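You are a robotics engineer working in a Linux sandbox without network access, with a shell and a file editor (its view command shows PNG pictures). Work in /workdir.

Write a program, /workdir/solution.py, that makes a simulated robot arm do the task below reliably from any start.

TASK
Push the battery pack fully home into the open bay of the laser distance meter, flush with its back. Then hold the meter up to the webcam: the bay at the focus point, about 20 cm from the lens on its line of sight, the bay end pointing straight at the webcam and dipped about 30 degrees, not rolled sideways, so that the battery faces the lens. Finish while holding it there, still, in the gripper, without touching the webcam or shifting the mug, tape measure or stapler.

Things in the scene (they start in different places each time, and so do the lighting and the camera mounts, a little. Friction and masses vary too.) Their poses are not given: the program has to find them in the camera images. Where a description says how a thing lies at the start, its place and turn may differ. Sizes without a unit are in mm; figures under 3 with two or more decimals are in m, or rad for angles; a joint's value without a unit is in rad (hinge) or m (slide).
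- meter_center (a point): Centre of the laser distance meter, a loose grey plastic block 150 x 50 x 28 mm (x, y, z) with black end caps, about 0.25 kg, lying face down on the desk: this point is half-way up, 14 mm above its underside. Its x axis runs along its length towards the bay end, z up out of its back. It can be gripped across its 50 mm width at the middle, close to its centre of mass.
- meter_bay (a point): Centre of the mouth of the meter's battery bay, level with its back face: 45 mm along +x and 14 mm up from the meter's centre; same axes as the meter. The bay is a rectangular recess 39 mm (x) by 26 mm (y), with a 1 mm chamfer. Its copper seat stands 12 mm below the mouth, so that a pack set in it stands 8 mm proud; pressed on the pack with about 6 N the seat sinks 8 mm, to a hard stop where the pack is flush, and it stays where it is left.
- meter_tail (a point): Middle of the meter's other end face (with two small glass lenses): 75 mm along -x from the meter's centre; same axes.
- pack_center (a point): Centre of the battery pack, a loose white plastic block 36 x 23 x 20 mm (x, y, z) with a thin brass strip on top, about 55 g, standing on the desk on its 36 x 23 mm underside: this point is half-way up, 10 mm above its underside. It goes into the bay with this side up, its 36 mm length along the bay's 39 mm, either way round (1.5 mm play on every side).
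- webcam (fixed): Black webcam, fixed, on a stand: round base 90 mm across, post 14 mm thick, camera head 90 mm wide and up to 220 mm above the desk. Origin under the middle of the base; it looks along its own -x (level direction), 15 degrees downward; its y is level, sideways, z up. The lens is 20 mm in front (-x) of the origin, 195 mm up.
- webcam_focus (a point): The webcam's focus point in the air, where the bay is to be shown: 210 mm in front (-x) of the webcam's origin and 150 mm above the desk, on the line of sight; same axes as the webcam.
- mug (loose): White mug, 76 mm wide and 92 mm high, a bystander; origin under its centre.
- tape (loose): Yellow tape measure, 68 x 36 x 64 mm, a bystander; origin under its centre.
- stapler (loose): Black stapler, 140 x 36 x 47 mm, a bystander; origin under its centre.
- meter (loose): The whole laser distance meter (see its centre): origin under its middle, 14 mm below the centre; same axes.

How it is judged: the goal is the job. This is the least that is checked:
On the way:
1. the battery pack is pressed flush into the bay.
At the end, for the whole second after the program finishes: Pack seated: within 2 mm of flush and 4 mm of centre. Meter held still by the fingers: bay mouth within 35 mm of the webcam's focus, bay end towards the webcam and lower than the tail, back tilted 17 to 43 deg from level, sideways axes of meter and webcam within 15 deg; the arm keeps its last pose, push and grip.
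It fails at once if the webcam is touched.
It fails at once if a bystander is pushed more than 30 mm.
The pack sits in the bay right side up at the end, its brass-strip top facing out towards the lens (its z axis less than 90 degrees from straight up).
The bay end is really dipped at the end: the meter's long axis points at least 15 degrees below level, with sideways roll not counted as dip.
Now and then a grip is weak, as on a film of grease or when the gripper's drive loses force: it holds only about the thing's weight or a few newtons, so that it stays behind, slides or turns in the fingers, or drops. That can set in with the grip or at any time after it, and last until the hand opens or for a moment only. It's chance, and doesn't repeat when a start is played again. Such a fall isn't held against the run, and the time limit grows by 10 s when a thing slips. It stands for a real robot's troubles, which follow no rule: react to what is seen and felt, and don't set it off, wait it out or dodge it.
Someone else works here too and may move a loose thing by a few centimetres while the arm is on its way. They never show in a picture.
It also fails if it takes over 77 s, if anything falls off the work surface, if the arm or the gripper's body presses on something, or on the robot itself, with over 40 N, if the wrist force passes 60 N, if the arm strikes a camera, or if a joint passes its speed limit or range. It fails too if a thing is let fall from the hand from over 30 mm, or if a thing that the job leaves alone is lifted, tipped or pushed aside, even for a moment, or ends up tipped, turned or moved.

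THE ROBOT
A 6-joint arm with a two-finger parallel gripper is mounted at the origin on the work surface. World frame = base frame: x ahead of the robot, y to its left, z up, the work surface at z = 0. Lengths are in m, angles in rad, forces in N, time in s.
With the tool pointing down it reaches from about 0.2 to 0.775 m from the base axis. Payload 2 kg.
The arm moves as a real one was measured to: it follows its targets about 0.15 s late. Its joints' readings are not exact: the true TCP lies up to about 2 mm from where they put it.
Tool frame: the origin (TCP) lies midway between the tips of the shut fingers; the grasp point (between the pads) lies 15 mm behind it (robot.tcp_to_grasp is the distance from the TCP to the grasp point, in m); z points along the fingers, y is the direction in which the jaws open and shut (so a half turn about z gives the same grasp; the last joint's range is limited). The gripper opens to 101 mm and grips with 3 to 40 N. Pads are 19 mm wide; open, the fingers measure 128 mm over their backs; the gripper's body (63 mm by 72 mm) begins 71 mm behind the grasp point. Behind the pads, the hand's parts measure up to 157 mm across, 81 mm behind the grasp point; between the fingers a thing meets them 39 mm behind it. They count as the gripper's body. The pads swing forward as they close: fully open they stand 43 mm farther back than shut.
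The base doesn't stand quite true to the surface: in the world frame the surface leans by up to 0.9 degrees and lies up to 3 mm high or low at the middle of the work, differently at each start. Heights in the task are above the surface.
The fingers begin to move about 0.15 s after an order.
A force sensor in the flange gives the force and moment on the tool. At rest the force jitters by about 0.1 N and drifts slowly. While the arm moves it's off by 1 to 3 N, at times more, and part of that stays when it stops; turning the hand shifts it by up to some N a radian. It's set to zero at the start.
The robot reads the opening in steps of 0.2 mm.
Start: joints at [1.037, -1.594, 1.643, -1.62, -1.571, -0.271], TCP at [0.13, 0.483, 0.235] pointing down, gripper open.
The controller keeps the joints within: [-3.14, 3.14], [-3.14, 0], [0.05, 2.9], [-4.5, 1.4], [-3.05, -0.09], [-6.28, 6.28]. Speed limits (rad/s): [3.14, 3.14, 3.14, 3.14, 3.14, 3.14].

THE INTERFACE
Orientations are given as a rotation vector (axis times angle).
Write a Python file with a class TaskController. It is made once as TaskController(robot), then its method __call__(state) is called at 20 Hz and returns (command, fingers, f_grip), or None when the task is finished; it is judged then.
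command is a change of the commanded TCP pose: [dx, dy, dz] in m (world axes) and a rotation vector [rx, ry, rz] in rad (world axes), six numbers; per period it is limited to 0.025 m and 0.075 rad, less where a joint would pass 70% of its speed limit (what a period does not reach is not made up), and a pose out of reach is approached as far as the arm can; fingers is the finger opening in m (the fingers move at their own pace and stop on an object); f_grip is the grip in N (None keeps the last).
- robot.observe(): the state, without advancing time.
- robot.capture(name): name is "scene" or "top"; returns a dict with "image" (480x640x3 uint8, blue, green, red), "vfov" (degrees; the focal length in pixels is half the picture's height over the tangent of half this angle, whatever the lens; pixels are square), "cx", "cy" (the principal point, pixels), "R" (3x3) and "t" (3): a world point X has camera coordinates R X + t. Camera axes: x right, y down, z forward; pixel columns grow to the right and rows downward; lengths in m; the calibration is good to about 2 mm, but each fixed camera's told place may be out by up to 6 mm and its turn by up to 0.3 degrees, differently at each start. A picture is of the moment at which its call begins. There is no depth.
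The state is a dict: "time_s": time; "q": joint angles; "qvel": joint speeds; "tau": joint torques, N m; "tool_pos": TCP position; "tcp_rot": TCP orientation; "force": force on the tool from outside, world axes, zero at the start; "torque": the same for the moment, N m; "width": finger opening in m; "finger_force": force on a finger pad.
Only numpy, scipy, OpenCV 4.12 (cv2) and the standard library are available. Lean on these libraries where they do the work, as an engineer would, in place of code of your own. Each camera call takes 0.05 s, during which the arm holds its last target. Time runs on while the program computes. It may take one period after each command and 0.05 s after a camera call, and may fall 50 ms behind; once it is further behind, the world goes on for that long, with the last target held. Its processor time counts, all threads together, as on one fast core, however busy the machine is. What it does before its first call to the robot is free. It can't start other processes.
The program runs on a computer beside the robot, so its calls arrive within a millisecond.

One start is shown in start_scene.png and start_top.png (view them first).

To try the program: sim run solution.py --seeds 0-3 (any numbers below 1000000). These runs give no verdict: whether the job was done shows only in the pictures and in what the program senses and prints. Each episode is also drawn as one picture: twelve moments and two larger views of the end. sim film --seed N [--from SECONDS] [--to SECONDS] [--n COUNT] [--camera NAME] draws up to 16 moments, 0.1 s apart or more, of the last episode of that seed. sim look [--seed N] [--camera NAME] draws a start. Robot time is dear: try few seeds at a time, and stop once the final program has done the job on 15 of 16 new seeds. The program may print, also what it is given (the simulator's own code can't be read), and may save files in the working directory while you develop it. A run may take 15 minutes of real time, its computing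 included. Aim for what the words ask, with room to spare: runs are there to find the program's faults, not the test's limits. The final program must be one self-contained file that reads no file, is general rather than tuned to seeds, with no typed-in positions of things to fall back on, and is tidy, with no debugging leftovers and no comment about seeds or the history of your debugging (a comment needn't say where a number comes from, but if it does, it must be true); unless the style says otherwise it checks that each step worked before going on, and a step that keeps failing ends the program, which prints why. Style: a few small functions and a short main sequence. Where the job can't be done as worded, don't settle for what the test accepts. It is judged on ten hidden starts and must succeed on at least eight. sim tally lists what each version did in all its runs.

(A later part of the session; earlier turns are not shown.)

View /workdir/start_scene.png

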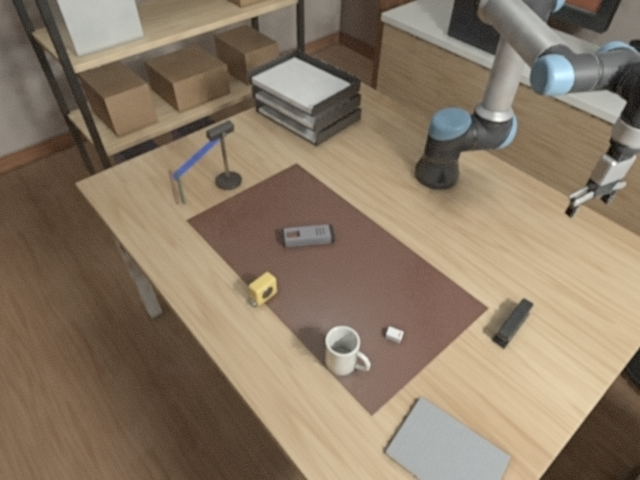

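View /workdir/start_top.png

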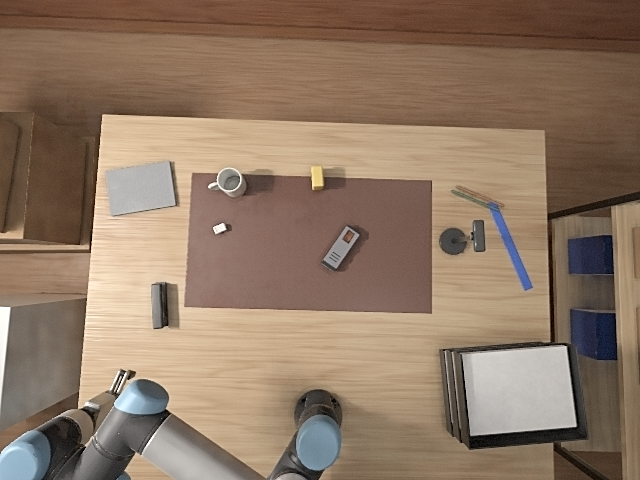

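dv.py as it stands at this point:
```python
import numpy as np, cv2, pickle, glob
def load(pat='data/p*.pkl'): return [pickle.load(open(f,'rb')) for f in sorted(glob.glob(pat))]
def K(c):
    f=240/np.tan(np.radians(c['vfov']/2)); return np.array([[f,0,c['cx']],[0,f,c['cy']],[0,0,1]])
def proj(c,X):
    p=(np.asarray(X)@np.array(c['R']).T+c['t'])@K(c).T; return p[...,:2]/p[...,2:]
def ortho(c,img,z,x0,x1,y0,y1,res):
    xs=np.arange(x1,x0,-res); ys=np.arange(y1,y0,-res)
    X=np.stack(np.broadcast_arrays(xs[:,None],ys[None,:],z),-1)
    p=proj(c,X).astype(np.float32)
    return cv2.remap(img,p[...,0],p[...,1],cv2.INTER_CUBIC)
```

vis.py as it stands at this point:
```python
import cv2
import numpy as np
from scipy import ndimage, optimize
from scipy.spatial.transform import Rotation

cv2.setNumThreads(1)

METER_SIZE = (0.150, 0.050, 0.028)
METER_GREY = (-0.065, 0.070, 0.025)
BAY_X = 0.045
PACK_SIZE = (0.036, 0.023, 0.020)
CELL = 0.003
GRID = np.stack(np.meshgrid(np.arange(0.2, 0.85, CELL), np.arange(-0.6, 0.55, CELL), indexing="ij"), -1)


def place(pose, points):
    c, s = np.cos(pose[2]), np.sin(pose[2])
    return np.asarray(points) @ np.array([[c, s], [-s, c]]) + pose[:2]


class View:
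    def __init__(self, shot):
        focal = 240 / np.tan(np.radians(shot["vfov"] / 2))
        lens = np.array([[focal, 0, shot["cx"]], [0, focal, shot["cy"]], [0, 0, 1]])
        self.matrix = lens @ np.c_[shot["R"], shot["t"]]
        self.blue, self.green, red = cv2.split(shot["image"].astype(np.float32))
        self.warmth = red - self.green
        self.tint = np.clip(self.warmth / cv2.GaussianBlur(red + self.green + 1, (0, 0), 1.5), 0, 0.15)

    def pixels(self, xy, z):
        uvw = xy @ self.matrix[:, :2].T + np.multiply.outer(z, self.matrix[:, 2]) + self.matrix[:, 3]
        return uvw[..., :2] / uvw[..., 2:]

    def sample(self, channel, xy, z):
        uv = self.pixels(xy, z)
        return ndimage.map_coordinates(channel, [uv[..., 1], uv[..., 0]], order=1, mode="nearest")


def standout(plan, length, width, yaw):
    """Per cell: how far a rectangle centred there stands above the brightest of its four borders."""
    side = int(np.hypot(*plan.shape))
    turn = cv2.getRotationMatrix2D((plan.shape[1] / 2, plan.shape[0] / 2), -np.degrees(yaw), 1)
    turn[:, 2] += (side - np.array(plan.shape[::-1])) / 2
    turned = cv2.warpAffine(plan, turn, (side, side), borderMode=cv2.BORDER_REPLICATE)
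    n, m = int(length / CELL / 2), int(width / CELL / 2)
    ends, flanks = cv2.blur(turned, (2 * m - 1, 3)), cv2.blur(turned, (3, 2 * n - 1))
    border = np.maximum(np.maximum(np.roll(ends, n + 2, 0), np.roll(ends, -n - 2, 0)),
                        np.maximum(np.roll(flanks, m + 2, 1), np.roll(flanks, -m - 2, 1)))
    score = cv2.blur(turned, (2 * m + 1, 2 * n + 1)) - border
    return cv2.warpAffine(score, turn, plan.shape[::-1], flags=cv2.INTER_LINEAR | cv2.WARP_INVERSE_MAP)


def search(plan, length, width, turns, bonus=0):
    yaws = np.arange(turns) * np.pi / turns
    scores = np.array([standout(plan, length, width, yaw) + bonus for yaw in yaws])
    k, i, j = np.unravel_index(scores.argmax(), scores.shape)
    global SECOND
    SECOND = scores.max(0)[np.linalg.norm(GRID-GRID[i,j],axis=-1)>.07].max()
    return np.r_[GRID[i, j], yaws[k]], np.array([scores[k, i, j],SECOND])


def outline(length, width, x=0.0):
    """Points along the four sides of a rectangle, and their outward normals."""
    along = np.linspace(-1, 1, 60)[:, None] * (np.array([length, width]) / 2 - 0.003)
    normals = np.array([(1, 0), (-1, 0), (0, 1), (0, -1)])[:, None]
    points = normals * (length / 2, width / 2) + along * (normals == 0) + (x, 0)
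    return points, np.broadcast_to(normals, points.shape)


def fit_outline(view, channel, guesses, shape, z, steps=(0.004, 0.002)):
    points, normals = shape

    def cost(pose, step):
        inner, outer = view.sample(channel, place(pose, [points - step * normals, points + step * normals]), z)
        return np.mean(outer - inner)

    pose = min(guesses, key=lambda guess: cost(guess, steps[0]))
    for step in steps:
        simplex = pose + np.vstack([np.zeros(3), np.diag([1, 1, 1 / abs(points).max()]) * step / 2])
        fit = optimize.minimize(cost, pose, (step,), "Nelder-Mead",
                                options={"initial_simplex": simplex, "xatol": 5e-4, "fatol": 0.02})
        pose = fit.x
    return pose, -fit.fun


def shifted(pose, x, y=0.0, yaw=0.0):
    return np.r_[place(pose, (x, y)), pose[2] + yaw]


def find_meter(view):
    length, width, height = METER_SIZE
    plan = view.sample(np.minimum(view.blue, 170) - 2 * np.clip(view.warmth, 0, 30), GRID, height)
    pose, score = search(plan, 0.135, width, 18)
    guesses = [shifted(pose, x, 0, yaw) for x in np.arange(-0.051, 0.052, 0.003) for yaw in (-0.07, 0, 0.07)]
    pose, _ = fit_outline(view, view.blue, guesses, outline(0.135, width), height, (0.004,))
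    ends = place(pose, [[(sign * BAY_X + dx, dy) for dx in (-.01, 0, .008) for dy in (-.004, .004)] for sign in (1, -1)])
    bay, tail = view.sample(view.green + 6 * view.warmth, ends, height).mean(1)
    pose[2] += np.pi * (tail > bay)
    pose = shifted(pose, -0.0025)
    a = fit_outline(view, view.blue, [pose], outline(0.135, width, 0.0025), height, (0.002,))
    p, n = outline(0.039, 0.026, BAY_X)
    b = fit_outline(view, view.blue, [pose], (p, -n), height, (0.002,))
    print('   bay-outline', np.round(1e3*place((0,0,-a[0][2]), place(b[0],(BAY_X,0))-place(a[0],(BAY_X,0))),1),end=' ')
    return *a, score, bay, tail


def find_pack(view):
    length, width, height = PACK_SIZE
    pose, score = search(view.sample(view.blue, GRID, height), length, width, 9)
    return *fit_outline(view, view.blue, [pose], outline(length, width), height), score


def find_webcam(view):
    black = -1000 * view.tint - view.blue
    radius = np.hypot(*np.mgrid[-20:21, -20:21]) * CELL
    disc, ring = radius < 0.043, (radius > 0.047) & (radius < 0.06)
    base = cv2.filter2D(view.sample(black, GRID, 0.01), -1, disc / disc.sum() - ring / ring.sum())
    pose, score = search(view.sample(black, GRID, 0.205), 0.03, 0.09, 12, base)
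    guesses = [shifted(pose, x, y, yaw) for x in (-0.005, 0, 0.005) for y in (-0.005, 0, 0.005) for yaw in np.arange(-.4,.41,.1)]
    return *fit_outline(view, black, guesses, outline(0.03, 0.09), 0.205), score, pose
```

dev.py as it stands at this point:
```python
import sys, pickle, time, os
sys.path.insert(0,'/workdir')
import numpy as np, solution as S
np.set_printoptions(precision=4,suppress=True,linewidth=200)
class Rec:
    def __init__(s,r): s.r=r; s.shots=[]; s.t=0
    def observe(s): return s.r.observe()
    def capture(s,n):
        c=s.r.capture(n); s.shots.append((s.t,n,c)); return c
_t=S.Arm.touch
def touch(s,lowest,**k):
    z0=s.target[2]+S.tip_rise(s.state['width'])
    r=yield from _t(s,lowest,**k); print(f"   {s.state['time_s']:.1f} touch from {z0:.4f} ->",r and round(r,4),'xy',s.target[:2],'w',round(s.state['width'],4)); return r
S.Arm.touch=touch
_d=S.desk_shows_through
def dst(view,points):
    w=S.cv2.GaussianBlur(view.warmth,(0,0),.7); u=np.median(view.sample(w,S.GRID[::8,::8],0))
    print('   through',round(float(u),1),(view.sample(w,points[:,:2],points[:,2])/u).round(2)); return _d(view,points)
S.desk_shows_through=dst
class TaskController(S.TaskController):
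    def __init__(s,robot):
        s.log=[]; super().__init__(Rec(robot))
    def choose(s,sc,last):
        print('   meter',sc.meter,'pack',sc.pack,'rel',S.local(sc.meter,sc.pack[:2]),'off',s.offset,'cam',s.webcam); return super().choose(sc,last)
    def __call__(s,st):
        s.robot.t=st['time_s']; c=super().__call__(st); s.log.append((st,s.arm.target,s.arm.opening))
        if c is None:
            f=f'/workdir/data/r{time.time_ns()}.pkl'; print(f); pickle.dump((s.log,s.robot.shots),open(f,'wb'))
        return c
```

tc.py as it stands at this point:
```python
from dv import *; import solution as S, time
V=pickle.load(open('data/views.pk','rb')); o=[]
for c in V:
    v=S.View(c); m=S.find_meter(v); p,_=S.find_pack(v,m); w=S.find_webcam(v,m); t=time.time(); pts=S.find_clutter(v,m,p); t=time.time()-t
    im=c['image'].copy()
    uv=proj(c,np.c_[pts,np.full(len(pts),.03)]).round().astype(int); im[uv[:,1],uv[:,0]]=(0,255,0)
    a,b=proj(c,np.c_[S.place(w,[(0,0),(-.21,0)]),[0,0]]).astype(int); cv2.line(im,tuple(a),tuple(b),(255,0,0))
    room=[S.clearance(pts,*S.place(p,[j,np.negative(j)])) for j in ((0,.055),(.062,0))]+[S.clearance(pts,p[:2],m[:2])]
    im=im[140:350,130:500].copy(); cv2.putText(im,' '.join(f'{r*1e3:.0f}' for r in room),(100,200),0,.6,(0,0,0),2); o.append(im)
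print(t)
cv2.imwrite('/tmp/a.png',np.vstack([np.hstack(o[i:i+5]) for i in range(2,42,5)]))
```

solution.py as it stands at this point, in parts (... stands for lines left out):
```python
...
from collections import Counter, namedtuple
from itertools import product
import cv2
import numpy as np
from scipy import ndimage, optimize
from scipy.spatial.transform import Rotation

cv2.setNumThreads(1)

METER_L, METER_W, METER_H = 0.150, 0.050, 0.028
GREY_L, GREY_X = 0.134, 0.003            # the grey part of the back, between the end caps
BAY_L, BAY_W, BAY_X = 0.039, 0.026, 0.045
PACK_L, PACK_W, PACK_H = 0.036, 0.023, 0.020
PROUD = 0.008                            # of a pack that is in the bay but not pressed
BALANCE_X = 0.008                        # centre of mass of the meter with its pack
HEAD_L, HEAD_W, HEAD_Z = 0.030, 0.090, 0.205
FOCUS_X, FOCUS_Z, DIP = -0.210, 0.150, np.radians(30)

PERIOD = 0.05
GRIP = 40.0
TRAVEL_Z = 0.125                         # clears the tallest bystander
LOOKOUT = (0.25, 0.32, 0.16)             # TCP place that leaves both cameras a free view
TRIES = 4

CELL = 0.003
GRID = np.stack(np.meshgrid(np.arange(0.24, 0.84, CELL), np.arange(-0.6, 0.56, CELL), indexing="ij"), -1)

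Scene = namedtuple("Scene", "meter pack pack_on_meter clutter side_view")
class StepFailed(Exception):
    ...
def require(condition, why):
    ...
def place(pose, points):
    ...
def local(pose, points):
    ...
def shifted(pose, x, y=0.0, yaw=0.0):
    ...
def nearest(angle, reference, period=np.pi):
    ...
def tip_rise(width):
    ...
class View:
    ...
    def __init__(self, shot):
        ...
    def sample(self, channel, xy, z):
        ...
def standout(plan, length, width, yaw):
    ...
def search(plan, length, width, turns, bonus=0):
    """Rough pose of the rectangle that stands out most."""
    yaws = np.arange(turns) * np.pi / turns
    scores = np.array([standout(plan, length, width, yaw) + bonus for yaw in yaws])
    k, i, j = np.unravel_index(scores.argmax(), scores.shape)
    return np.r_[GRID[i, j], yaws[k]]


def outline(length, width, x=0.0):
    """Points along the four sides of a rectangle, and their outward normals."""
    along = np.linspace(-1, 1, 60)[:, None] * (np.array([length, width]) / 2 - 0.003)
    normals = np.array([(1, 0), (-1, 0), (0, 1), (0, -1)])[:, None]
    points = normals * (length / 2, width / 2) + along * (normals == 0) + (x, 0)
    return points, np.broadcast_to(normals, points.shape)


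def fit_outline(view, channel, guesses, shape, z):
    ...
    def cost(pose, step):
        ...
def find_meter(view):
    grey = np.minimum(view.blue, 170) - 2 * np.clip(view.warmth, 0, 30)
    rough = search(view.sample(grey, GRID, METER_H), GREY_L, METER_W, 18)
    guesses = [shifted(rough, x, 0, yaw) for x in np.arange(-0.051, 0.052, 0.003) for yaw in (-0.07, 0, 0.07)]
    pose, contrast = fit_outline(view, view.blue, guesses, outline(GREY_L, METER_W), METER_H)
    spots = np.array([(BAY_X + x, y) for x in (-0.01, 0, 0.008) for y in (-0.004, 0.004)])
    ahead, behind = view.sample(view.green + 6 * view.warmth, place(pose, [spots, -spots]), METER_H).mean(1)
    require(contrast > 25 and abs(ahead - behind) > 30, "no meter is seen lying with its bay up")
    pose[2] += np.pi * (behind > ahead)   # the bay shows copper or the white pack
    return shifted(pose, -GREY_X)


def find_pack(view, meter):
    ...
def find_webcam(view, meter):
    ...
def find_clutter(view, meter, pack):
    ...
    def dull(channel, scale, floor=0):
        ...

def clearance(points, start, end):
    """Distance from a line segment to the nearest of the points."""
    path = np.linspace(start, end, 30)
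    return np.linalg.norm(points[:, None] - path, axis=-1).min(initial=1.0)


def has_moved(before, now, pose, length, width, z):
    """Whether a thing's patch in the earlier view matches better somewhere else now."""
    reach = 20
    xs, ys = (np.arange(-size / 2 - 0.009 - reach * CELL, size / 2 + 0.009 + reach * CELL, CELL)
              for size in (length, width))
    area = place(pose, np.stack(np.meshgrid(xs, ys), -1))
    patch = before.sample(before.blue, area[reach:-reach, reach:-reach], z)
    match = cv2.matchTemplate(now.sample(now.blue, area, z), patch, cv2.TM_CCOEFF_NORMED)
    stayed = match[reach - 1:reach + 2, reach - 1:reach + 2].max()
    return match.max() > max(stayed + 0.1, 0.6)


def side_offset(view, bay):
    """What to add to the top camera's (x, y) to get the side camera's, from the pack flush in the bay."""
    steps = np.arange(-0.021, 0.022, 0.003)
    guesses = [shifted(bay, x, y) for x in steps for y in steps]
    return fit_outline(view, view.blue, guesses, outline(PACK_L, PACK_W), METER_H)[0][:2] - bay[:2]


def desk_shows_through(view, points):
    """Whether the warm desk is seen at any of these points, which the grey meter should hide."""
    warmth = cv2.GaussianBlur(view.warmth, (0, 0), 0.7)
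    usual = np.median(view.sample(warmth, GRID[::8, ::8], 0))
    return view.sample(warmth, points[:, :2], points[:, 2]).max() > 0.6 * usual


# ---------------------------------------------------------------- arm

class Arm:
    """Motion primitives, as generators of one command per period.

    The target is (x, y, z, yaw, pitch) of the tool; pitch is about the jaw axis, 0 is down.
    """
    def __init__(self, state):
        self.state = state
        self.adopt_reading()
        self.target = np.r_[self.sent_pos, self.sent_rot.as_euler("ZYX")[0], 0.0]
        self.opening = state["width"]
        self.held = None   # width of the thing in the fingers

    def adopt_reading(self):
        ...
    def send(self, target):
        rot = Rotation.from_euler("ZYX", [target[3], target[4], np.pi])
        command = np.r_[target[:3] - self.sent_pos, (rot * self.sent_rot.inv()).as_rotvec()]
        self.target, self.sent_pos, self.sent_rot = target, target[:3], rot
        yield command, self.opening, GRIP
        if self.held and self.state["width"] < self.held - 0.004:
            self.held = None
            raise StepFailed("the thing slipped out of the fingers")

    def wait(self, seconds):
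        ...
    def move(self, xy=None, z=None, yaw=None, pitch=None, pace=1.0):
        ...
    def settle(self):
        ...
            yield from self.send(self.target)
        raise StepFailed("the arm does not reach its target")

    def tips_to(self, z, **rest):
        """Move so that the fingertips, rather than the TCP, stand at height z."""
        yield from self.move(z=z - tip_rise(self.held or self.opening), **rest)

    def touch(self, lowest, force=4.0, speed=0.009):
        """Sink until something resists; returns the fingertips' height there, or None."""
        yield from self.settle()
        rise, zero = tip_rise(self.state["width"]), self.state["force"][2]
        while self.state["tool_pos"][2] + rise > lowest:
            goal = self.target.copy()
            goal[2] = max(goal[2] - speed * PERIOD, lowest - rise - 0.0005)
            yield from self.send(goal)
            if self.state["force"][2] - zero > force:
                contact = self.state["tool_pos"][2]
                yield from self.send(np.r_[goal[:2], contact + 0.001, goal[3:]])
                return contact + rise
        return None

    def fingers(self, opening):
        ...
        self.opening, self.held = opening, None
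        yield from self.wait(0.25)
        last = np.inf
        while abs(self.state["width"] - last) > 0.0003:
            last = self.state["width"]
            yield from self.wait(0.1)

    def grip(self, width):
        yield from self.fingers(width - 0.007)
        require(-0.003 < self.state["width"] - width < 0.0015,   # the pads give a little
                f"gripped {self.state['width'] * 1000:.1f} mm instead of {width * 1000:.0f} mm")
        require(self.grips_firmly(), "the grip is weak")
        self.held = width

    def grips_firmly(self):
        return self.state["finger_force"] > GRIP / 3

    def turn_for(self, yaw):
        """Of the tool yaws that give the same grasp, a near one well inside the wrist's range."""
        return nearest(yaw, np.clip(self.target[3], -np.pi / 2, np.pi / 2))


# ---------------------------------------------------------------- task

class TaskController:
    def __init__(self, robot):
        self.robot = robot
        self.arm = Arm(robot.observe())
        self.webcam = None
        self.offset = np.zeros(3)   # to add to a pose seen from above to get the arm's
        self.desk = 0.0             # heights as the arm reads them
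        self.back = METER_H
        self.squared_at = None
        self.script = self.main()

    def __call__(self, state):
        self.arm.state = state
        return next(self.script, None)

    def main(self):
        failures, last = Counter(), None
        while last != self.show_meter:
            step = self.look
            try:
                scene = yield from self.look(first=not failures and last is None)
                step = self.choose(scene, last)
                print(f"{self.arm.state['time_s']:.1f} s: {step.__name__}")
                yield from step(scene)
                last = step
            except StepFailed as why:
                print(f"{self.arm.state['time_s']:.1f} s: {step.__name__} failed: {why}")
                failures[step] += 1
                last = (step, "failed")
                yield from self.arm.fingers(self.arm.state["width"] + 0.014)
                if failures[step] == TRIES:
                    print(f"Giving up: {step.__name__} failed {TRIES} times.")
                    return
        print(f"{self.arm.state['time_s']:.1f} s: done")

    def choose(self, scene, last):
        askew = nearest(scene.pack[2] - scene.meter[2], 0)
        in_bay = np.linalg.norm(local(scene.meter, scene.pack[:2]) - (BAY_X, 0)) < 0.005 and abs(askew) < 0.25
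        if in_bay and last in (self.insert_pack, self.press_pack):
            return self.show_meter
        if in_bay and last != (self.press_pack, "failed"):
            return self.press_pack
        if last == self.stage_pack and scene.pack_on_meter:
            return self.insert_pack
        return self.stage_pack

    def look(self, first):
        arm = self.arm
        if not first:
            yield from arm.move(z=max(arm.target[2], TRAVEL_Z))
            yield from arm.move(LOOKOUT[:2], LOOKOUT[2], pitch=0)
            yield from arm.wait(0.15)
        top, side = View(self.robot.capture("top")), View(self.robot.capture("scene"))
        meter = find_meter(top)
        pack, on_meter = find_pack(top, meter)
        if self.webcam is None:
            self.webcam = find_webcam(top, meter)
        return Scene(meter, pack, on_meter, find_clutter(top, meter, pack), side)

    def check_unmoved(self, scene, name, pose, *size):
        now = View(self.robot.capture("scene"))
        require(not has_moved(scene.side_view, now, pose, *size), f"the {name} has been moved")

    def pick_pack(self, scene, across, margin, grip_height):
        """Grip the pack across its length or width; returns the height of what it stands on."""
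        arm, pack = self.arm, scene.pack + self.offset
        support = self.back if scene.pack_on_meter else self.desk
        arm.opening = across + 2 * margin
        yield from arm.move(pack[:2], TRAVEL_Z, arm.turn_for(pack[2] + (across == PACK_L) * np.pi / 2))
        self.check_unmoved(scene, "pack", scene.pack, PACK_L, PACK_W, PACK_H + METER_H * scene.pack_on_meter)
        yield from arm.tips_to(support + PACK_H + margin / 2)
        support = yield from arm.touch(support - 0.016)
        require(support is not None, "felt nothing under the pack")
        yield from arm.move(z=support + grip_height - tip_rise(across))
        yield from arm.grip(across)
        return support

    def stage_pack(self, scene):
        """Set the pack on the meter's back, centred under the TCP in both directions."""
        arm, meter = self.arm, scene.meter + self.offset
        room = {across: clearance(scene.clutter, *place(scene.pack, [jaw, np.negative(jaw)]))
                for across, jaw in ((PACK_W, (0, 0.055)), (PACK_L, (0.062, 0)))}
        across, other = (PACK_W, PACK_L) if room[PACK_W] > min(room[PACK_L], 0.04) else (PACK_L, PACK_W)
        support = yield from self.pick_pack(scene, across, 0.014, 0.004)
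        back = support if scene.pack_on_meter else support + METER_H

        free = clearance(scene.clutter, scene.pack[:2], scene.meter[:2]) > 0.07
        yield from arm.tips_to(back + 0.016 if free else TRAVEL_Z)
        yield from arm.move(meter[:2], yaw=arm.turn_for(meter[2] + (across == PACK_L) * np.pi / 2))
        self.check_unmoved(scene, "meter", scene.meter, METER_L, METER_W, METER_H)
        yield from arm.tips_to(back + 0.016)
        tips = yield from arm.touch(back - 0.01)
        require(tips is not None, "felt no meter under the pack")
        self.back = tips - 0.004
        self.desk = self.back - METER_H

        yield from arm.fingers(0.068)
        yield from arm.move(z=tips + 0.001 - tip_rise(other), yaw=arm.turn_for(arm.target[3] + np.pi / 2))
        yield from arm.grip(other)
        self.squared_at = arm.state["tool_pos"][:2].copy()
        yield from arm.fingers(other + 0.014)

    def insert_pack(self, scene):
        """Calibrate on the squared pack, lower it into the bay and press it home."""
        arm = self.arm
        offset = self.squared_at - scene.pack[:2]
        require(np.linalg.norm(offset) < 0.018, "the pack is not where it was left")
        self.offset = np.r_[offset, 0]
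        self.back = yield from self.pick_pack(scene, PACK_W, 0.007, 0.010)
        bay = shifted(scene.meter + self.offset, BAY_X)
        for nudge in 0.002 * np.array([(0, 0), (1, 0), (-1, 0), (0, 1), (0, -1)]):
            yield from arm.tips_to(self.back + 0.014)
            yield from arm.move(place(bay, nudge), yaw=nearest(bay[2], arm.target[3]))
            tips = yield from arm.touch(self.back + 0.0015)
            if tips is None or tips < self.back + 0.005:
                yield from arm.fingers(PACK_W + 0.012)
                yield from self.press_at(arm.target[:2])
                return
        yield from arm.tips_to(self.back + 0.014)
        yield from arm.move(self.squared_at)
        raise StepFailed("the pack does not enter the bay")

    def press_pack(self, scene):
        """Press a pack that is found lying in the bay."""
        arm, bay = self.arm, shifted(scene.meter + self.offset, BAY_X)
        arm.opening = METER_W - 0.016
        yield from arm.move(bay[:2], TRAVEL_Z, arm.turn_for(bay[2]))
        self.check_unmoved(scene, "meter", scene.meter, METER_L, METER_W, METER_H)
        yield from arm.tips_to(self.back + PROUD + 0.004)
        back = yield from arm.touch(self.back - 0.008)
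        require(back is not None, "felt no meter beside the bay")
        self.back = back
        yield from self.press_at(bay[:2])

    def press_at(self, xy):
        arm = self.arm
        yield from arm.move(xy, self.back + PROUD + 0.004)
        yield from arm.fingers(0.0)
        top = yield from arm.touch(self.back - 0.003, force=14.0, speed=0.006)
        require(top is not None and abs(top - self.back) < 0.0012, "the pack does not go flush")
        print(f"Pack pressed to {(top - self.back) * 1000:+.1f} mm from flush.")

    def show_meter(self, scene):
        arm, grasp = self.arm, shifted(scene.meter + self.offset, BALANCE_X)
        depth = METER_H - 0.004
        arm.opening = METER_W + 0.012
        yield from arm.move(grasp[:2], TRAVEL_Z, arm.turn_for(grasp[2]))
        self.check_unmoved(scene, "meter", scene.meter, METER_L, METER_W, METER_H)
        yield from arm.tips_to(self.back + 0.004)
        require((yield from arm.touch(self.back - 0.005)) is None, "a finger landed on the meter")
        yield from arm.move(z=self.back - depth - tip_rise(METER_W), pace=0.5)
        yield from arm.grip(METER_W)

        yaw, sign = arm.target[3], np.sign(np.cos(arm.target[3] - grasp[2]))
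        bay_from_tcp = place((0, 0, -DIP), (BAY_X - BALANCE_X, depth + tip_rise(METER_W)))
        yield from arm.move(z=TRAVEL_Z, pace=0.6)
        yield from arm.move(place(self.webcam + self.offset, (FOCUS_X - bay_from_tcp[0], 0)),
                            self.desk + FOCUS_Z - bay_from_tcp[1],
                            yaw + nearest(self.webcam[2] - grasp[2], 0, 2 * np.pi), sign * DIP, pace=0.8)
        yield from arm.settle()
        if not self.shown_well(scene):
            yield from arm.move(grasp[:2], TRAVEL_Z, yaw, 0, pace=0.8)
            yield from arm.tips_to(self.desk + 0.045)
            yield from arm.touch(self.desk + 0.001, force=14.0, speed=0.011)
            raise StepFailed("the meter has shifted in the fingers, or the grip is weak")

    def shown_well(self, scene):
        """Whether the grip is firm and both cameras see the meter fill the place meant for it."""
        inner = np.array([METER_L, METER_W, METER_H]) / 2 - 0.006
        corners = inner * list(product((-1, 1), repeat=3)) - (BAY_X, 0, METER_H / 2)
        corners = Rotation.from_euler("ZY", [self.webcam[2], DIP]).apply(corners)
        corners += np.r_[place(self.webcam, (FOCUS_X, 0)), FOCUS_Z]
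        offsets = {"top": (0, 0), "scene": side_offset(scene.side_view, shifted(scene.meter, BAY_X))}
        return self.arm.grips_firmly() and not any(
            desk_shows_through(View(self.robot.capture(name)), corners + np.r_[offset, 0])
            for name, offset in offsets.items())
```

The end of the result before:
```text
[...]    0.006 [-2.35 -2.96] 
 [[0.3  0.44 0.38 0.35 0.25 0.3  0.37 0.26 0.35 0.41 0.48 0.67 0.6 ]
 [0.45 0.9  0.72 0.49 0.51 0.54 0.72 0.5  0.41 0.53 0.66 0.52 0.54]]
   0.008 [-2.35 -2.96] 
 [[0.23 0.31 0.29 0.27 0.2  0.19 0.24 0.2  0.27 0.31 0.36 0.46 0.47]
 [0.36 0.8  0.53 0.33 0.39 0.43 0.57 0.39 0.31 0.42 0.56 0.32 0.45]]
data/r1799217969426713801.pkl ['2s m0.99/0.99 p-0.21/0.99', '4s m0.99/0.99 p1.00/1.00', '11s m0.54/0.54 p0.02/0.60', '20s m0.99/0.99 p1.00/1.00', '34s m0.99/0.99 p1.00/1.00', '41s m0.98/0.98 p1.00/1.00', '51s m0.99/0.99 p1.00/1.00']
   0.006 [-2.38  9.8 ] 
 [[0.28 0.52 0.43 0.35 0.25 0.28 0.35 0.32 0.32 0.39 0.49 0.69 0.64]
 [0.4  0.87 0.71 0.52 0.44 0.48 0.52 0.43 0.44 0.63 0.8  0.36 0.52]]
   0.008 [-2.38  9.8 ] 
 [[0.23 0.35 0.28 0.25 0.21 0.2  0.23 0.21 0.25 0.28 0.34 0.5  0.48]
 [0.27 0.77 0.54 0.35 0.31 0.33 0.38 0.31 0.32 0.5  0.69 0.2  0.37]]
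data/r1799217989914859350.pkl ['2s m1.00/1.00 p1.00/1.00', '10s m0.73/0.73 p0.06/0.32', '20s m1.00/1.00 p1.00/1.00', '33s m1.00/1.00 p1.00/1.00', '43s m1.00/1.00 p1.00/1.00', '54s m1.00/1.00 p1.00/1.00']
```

```bash
cd /workdir; cat > to.py <<'E'
from dv import *; import solution as S, sys
from itertools import product
from scipy.spatial.transform import Rotation
o=[]
for f in (sys.argv[1:] or sorted(glob.glob('data/r*.pkl'))):
    log,shots=pickle.load(open(f,'rb'))
    if abs(log[-1][1][4])<.4: continue
    v0=S.View(shots[0][2]); w=S.find_webcam(v0,S.find_meter(v0))
    k=[i for i,s in enumerate(shots[:-2]) if s[1]=='top'][-1]; m=S.find_meter(S.View(shots[k][2]))
    off=S.side_offset(S.View(shots[k+1][2]),S.shifted(m,S.BAY_X)); C={n:c for t,n,c in shots[-2:]}
    B=np.array(list(product((-1,1),repeat=3))); c=np.array([.075,.025,.014])*B-(.045,0,.014)
    c=Rotation.from_euler('ZY',[w[2],S.DIP]).apply(c)+np.r_[S.place(w,(-.21,0)),.15]
    col=[]
    for n,of,raw in(('top',(0,0),0),('scene',off,0),('scene',off,1)):
        uv=proj(C[n],c+np.r_[of,0]); u,v=uv.mean(0).astype(int); src=C[n]['image']
        if raw: src=cv2.cvtColor(np.clip(S.View(C[n]).warmth*6+30,0,255).astype(np.uint8),cv2.COLOR_GRAY2BGR)
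        im=cv2.resize(src[v-40:v+40,u-45:u+45],None,fx=4,fy=4,interpolation=cv2.INTER_CUBIC); q=((uv-(u-45,v-40)+.5)*4).astype(int)
        for i in range(8):
            for j in range(i):
                if (B[i]!=B[j]).sum()==1: cv2.line(im,tuple(q[i]),tuple(q[j]),(0,255,0))
        col.append(im)
    o.append(np.vstack(col))
while len(o)>5 and len(o)%5:o.append(o[0]*0)
cv2.imwrite('/tmp/a.png',np.vstack([np.hstack(o[i:i+5]) for i in range(0,len(o),5)]))
E
python3 to.py
```

View /tmp/a.png

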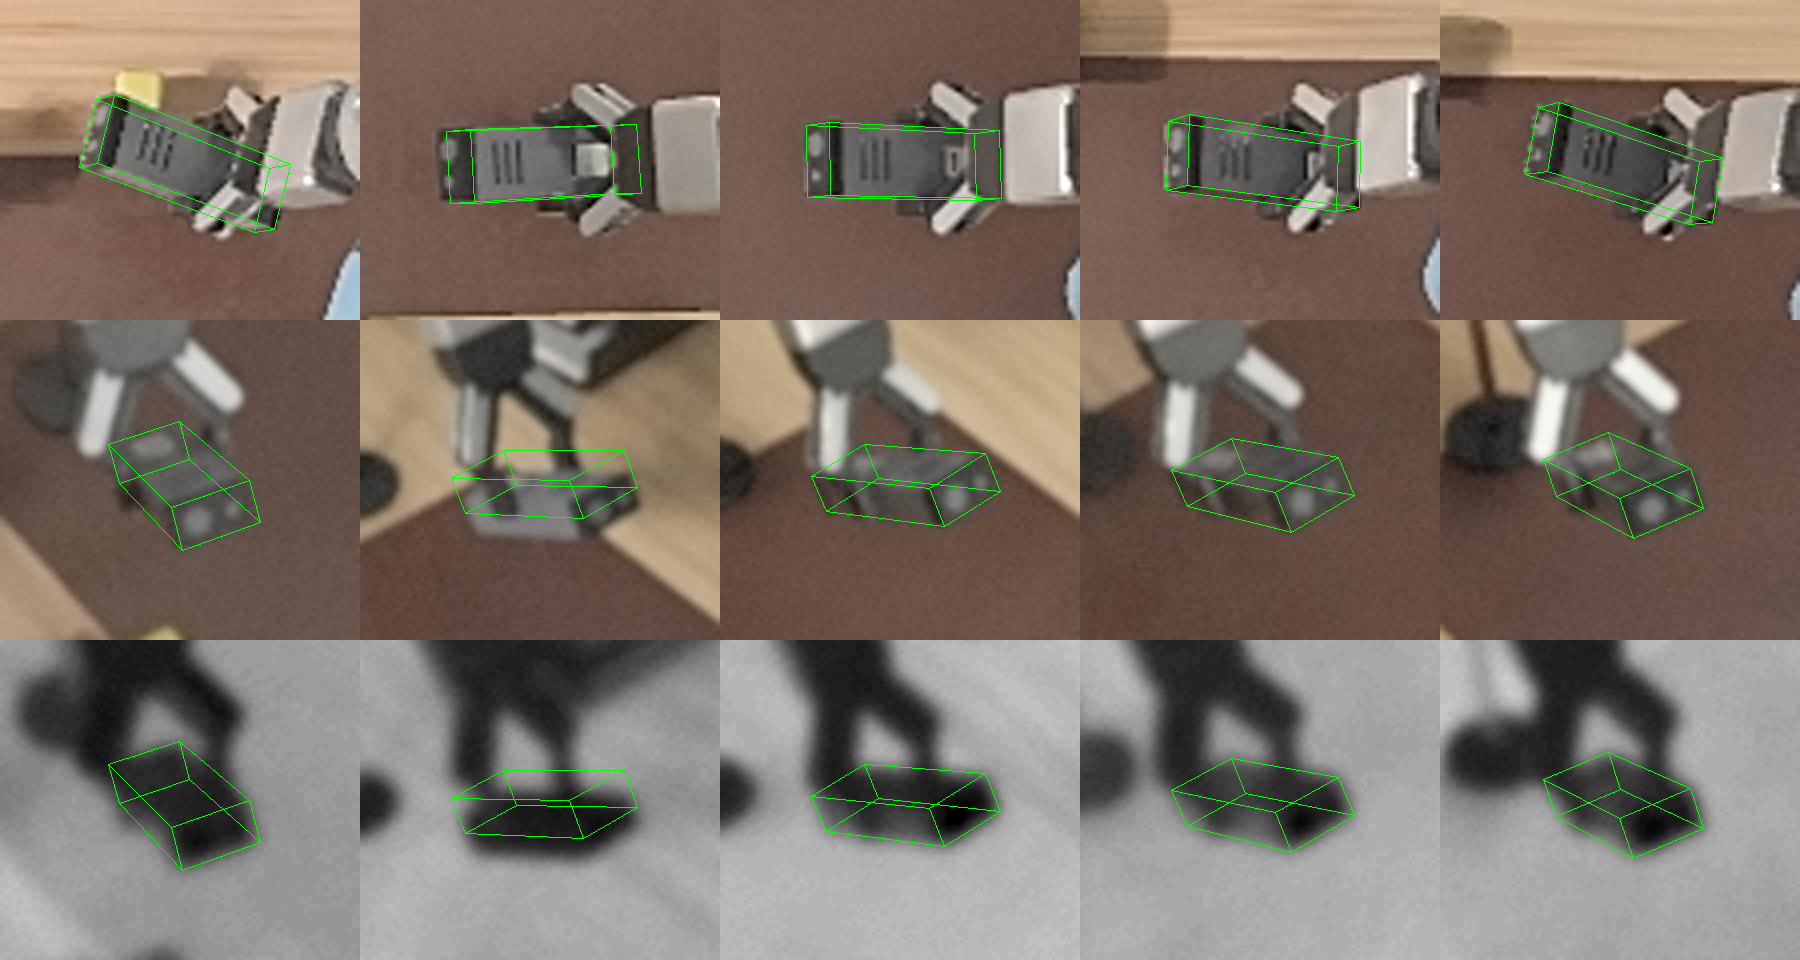

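```bash
cd /workdir; python3 - <<'E'
s=open('solution.py').read()
def rep(a,b):
    global s
    assert s.count(a)==1,a
    s=s.replace(a,b)
rep("LOOKOUT = (0.25, 0.32, 0.16) ","LOOKOUT = (0.22, 0.33, 0.16) ")
rep("BAY_L, BAY_W, BAY_X = 0.039, 0.026, 0.045","BAY_X = 0.045")
rep("view.blue, guesses, outline(GREY_L, METER_W), METER_H)","view.blue - view.warmth, guesses, outline(GREY_L, METER_W), METER_H)")
rep("def outline(length, width, x=0.0):","def outline(length, width):")
rep(" + along * (normals == 0) + (x, 0)"," + along * (normals == 0)")
a=s.index("def has_moved"); b=s.index("def side_offset")
s=s[:a]+'''def displacement(before, now, pose, length, width, z):
    """How far a thing has been moved between two views; zero if it matches best where it was."""
    reach = 20
    xs, ys = (np.arange(-size / 2 - 0.009 - reach * CELL, size / 2 + 0.009 + reach * CELL, CELL)
              for size in (length, width))
    area = place(pose, np.stack(np.meshgrid(xs, ys, indexing="ij"), -1))
    patch = before.sample(before.blue, area[reach:-reach, reach:-reach], z)
    match = cv2.matchTemplate(now.sample(now.blue, area, z), patch, cv2.TM_CCOEFF_NORMED)
    stayed = match[reach - 1:reach + 2, reach - 1:reach + 2].max()
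    if match.max() < max(stayed + 0.1, 0.45):
        return np.zeros(2)
    return area[np.unravel_index(match.argmax(), match.shape)] - area[reach, reach]


'''+s[b:]
a=s.index("def desk_shows_through"); b=s.index("# ---------------------------------------------------------------- arm")
s=s[:a]+'''def desk_share(view, webcam, points):
    """How much of the desk's warmth shows at points given in the frame of a well shown meter."""
    points = Rotation.from_euler("ZY", [webcam[2], DIP]).apply(points - np.array([BAY_X, 0, METER_H / 2]))
    warmth = cv2.GaussianBlur(view.warmth, (0, 0), 0.7)
    seen = view.sample(warmth, points[:, :2] + place(webcam, (FOCUS_X, 0)), points[:, 2] + FOCUS_Z)
    return seen / np.median(view.sample(warmth, GRID[::8, ::8], 0))


def meter_in_place(top, side, scene, webcam):
    """Whether the meter hides the desk inside its intended outline, and not below its tail."""
    half = np.array([METER_L, METER_W, METER_H]) / 2
    inside = (half - 0.007) * list(product((-1, 1), repeat=3))
    below_tail = [(-half[0] - 0.004, 0, -half[2] - 0.010)]
    side_webcam = webcam + np.r_[side_offset(scene.side_view, shifted(scene.meter, BAY_X)), 0]
    gap = max(desk_share(top, webcam, inside).max(), desk_share(side, side_webcam, inside).max())
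    was, now = (desk_share(view, side_webcam, below_tail)[0] for view in (scene.side_view, side))
    return gap < 0.6 and (was < 0.7 or now > 0.35 * was)


'''+s[b:]
rep('''        self.held = None   # width of the thing in the fingers
''','''        self.held = None    # width of the thing in the fingers
        self.wary = False   # whether a fading grip is to stop the move
''')
rep('''            raise StepFailed("the thing slipped out of the fingers")
''','''            raise StepFailed("the thing slipped out of the fingers")
        require(not self.wary or self.grips_firmly(), "the grip has gone weak")
''')
rep("force=4.0, speed=0.009","force=4.0, speed=0.012")
a=s.index("    def grip(self"); b=s.index("    def grips_firmly")
s=s[:a]+'''    def grip(self, width):
        """Close on a thing of known width, taking hold anew if the grip is weak."""
        for _ in range(TRIES):
            yield from self.fingers(width - 0.007)
            require(-0.003 < self.state["width"] - width < 0.0015,   # the pads give a little
                    f"gripped {self.state['width'] * 1000:.1f} mm instead of {width * 1000:.0f} mm")
            if self.grips_firmly():
                self.held = width
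                return
            print("The grip is weak; gripping again.")
            yield from self.fingers(width + 0.012)
        raise StepFailed("the grip stays weak")

    def let_go(self):
        """Open the fingers if they are stopped by something, after lowering what they carry."""
        if self.held:
            yield from self.touch(-0.01)
        if self.state["width"] > self.opening + 0.002:
            yield from self.fingers(self.state["width"] + 0.014)

'''+s[b:]
a=s.index("class TaskController")
s=s[:a]+'''class TaskController:
    def __init__(self, robot):
        self.robot = robot
        self.arm = Arm(robot.observe())
        self.webcam = None
        self.offset = np.zeros(3)   # to add to a pose seen from above to get the arm's
        self.calibrated = False
        self.squared_at = None      # where the pack has just been left, as the arm reads it
        self.back = METER_H         # height of the meter's back, as the arm reads it
        self.flush = None           # outcome of the last press on the pack as it now lies
        self.script = self.main()

    def __call__(self, state):
        self.arm.state = state
        return next(self.script, None)

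    def main(self):
        """Look, do the step that the scene calls for, and repeat until the meter is shown."""
        failures = Counter()
        while True:
            step = self.look
            try:
                scene = yield from self.look()
                step = self.choose(scene)
                self.say(step.__name__)
                yield from step(scene)
                if step == self.show_meter:
                    return self.say("done: the meter is seen in place before the webcam")
            except StepFailed as why:
                self.say(f"{step.__name__} failed: {why}")
                failures[step] += 1
                if failures[step] == TRIES:
                    return self.say(f"giving up: {step.__name__} has failed {TRIES} times")

    def say(self, text):
        print(f"{self.arm.state['time_s']:5.1f} s  {text}")

    def view(self, camera):
        return View(self.robot.capture(camera))

    def look(self):
        """Clear the view and find the things; a freshly squared pack calibrates the top camera."""
        arm = self.arm
        yield from arm.let_go()
        yield from arm.move(z=max(arm.target[2], TRAVEL_Z))
        yield from arm.move(LOOKOUT[:2], LOOKOUT[2], pitch=0)
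        yield from arm.wait(0.1)
        top, side = self.view("top"), self.view("scene")
        meter = find_meter(top)
        pack, on_meter = find_pack(top, meter)
        if self.webcam is None:
            self.webcam = find_webcam(top, meter)
        if self.squared_at is not None:
            offset, self.squared_at = self.squared_at - pack[:2], None
            self.calibrated = on_meter and np.linalg.norm(offset) < 0.02
            self.offset = np.r_[offset, 0] * self.calibrated
        return Scene(meter, pack, on_meter, find_clutter(top, meter, pack), side)

    def choose(self, scene):
        x, y = local(scene.meter, scene.pack[:2])
        askew = abs(nearest(scene.pack[2] - scene.meter[2], 0))
        in_bay = np.hypot(x - BAY_X, y) < (0.008 if self.flush else 0.004) and askew < 0.3
        if in_bay and self.flush:
            return self.show_meter
        if in_bay and self.flush is None and self.calibrated:
            return self.press_pack
        self.flush = None
        if self.calibrated and scene.pack_on_meter and x < 0.02:
            return self.insert_pack
        return self.stage_pack

    def meter_shift(self, scene):
        return displacement(scene.side_view, self.view("scene"), scene.meter, METER_L, METER_W, METER_H)

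    def pick_pack(self, scene, across, grip_height):
        """Grip the pack across its length or width; returns the height of what it stands on."""
        arm, pack = self.arm, scene.pack + self.offset
        under, margin = (METER_H, 0.009) if scene.pack_on_meter else (0.0, 0.014)
        support = self.back - METER_H + under
        arm.opening = across + 2 * margin
        yield from arm.move(pack[:2], TRAVEL_Z, arm.turn_for(pack[2] + (across == PACK_L) * np.pi / 2))
        shift = displacement(scene.side_view, self.view("scene"), scene.pack, PACK_L, PACK_W, under + PACK_H)
        require(not shift.any(), "the pack has been moved")
        yield from arm.tips_to(support + PACK_H + 0.007)
        support = yield from arm.touch(support - 0.016)
        require(support is not None, "felt nothing under the pack")
        yield from arm.move(z=support + grip_height - tip_rise(across))
        yield from arm.grip(across)
        return support

    def stage_pack(self, scene):
        """Fetch the pack, with the jaws where there is room, and square it on the meter's back."""
        arm, meter = self.arm, scene.meter + self.offset
        room_w, room_l = (clearance(scene.clutter, *place(scene.pack, [jaw, np.negative(jaw)]))
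                          for jaw in ((0, 0.055), (0.062, 0)))
        across = PACK_W if scene.pack_on_meter or room_w > min(room_l, 0.04) else PACK_L
        support = yield from self.pick_pack(scene, across, 0.004)
        self.back = support if scene.pack_on_meter else support + METER_H
        free = clearance(scene.clutter, scene.pack[:2], scene.meter[:2]) > 0.06
        yield from arm.tips_to(self.back + 0.02 if free else TRAVEL_Z)
        yield from arm.move(meter[:2], yaw=arm.turn_for(meter[2] + (across == PACK_L) * np.pi / 2))
        yield from arm.move(meter[:2] + self.meter_shift(scene))
        yield from arm.tips_to(self.back + 0.02)
        yield from self.square_pack()

    def square_pack(self):
        """Set the held pack down on the meter and centre it under the TCP in both directions."""
        arm = self.arm
        across, other = (PACK_W, PACK_L) if arm.held == PACK_W else (PACK_L, PACK_W)
        require((yield from arm.touch(self.back - 0.012)) is not None, "felt no meter under the pack")
        yield from arm.fingers(across + 0.012)
        back = yield from arm.touch(self.back - 0.016)
        require(back is not None, "felt no meter beside the pack")
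        self.back = back
        arm.opening = 0.068
        yield from arm.move(z=back + 0.004 - tip_rise(other))
        yield from arm.wait(0.15)
        yield from arm.move(yaw=arm.turn_for(arm.target[3] + np.pi / 2))
        yield from arm.grip(other)
        self.squared_at = np.array(arm.state["tool_pos"][:2])
        yield from arm.fingers(other + 0.014)

    def insert_pack(self, scene):
        """Lower the pack from the meter's back into the bay, feeling about if it meets the rim."""
        arm, meter, grip_height = self.arm, scene.meter + self.offset, 0.010
        self.back = yield from self.pick_pack(scene, PACK_W, grip_height)
        on_rim = self.back + grip_height
        yield from arm.tips_to(on_rim + 0.012)
        for dx, dy in 0.002 * np.array([(0, 0), (1, 0), (-1, 0), (0, 1), (0, -1)]):
            yield from arm.move(place(meter, (BAY_X + dx, dy)), yaw=nearest(meter[2], arm.target[3]))
            tips = yield from arm.touch(self.back + 0.0015)
            if tips is None or tips < on_rim - 0.004:
                yield from arm.fingers(PACK_W + 0.012)
                yield from self.press_home()
                return
            if abs(tips - on_rim) > 0.0015:   # the pack has shifted in the fingers
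                break
            yield from arm.tips_to(on_rim + 0.003)
        yield from arm.tips_to(on_rim + 0.018)
        yield from arm.move(meter[:2])
        yield from self.square_pack()
        raise StepFailed("the pack does not enter the bay")

    def press_pack(self, scene):
        """Press a pack that is found lying in the bay."""
        arm, bay = self.arm, shifted(scene.meter + self.offset, BAY_X)
        arm.opening = PACK_W + 0.012
        yield from arm.move(bay[:2], TRAVEL_Z, arm.turn_for(bay[2]))
        require(not self.meter_shift(scene).any(), "the meter has been moved")
        yield from arm.tips_to(self.back + PACK_H)
        back = yield from arm.touch(self.back - 0.008)
        require(back is not None, "felt no meter beside the bay")
        self.back = back
        yield from self.press_home()

    def press_home(self):
        """Press with shut fingers to the hard stop, which must be level with the meter's back."""
        yield from self.arm.move(z=self.back + PROUD + 0.004)
        yield from self.arm.fingers(0.0)
        top = yield from self.arm.touch(self.back - 0.003, force=14.0, speed=0.007)
        self.flush = top is not None and bool(abs(top - self.back) < 0.0012)
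        require(self.flush, "the pack does not go flush")
        self.say(f"pack pressed to {(top - self.back) * 1000:+.1f} mm from flush")

    def pick_meter(self, scene, grasp, depth):
        arm = self.arm
        arm.opening = METER_W + 0.013
        yield from arm.move(grasp[:2], TRAVEL_Z, arm.turn_for(grasp[2]))
        require(not self.meter_shift(scene).any(), "the meter has been moved")
        yield from arm.tips_to(self.back + 0.005)
        desk = yield from arm.touch(self.back - METER_H - 0.012)
        require(desk is not None and desk < self.back - METER_H / 2, "the fingers do not pass the meter")
        self.back = desk + METER_H
        yield from arm.move(z=self.back - depth - tip_rise(METER_W))
        yield from arm.grip(METER_W)

    def show_meter(self, scene):
        """Grip the meter where it balances and hold it up; put it down again if it does not stay."""
        arm, grasp, depth = self.arm, shifted(scene.meter + self.offset, BALANCE_X), METER_H - 0.003
        yield from self.pick_meter(scene, grasp, depth)
        yaw, desk = arm.target[3], self.back - METER_H
        ahead, above = place((0, 0, -DIP), (BAY_X - BALANCE_X, depth + tip_rise(METER_W)))   # TCP to bay
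        try:
            arm.wary = True
            yield from arm.move(z=TRAVEL_Z, pace=0.6)
            yield from arm.move(place(self.webcam + self.offset, (FOCUS_X - ahead, 0)), desk + FOCUS_Z - above,
                                yaw + nearest(self.webcam[2] - grasp[2], 0, 2 * np.pi),
                                DIP * np.sign(np.cos(yaw - grasp[2])), pace=0.8)
            yield from arm.settle()
            require(meter_in_place(self.view("top"), self.view("scene"), scene, self.webcam),
                    "the meter has shifted in the fingers")
            yield from arm.wait(PERIOD)
        except StepFailed:
            arm.wary = False
            if arm.held:
                yield from self.put_meter_down(scene, grasp[:2], yaw)
            raise

    def put_meter_down(self, scene, old_xy, old_yaw):
        """Straight down where there is room, else back where it lay."""
        arm, desk = self.arm, self.back - METER_H
        if clearance(scene.clutter, arm.target[:2], arm.target[:2]) < 0.11:
            yield from arm.move(old_xy, yaw=old_yaw, pitch=0)
        yield from arm.move(z=min(arm.target[2], desk + 0.035 - tip_rise(METER_W)), pitch=0, pace=0.7)
        yield from arm.touch(desk - 0.008, force=12.0)
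        yield from arm.fingers(METER_W + 0.013)
'''
open('solution.py','w').write(s)
d=open('dev.py').read()
a=d.index("_d=S.desk_shows"); b=d.index("class TaskController")
d=d[:a]+'''_d=S.desk_share
def dst(*a):
    r=_d(*a); print('   share',r.round(2)); return r
S.desk_share=dst
'''+d[b:]
d=d.replace("sc,last","sc")
open('dev.py','w').write(d)
E
python3 - <<'E'
import os; os.chdir('/workdir')
import sys; sys.path.insert(0,'.')
from dv import *; import solution as S
np.set_printoptions(precision=2,suppress=True,linewidth=200)
V=pickle.load(open('data/views.pk','rb')); D=[]
for c in V:
    v=S.View(c); m=S.find_meter(v); p,k=S.fit_outline(v,v.blue,[S.shifted(m,S.GREY_X)],S.outline(S.GREY_L,.05),.028)
    D.append(np.r_[1e3*S.local(m,S.shifted(p,-S.GREY_X)[:2]),np.degrees(p[2]-m[2])])
print(np.mean(D,0),np.std(D,0),abs(np.array(D)).max(0))
for f in sorted(glob.glob('data/r*.pkl')):
    log,shots=pickle.load(open(f,'rb'))
    if abs(log[-1][1][4])<.4: continue
    W=np.array([l[0]['width'] for l in log]); Z=np.array([l[0]['tool_pos'][2] for l in log]); Tq=np.array([l[0]['torque'] for l in log]); F=np.array([l[0]['force'] for l in log])
    k=np.where(W>.055)[0][-1]; j=k+np.argmax(Z[k:]>.03); yaw=log[k][1][3]; sg=np.sign(log[-1][1][4]); y=sg*np.array([-np.sin(yaw),np.cos(yaw),0])
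    print((Tq[j:j+9].mean(0)-Tq[k-20:k-5].mean(0))@y/3*1e3,'mm', F[j:j+9].mean(0)-F[k-20:k-5].mean(0))
E
python3 tc.py
```

View /tmp/a.png

```text
[-0.02 -0.   -0.  ] [0.02 0.02 0.03] [0.07 0.04 0.08]
-5.348582418315403 mm [-0.68 -0.25 -4.29]
-8.26594090501754 mm [ 0.2   0.14 -3.82]
-4.668396667190766 mm [ 0.59 -0.33 -3.66]
-3.295303163565357 mm [ 0.27 -0.36 -4.19]
-2.829780825561346 mm [-0.16  0.02 -4.03]
0.09047389030456543
```

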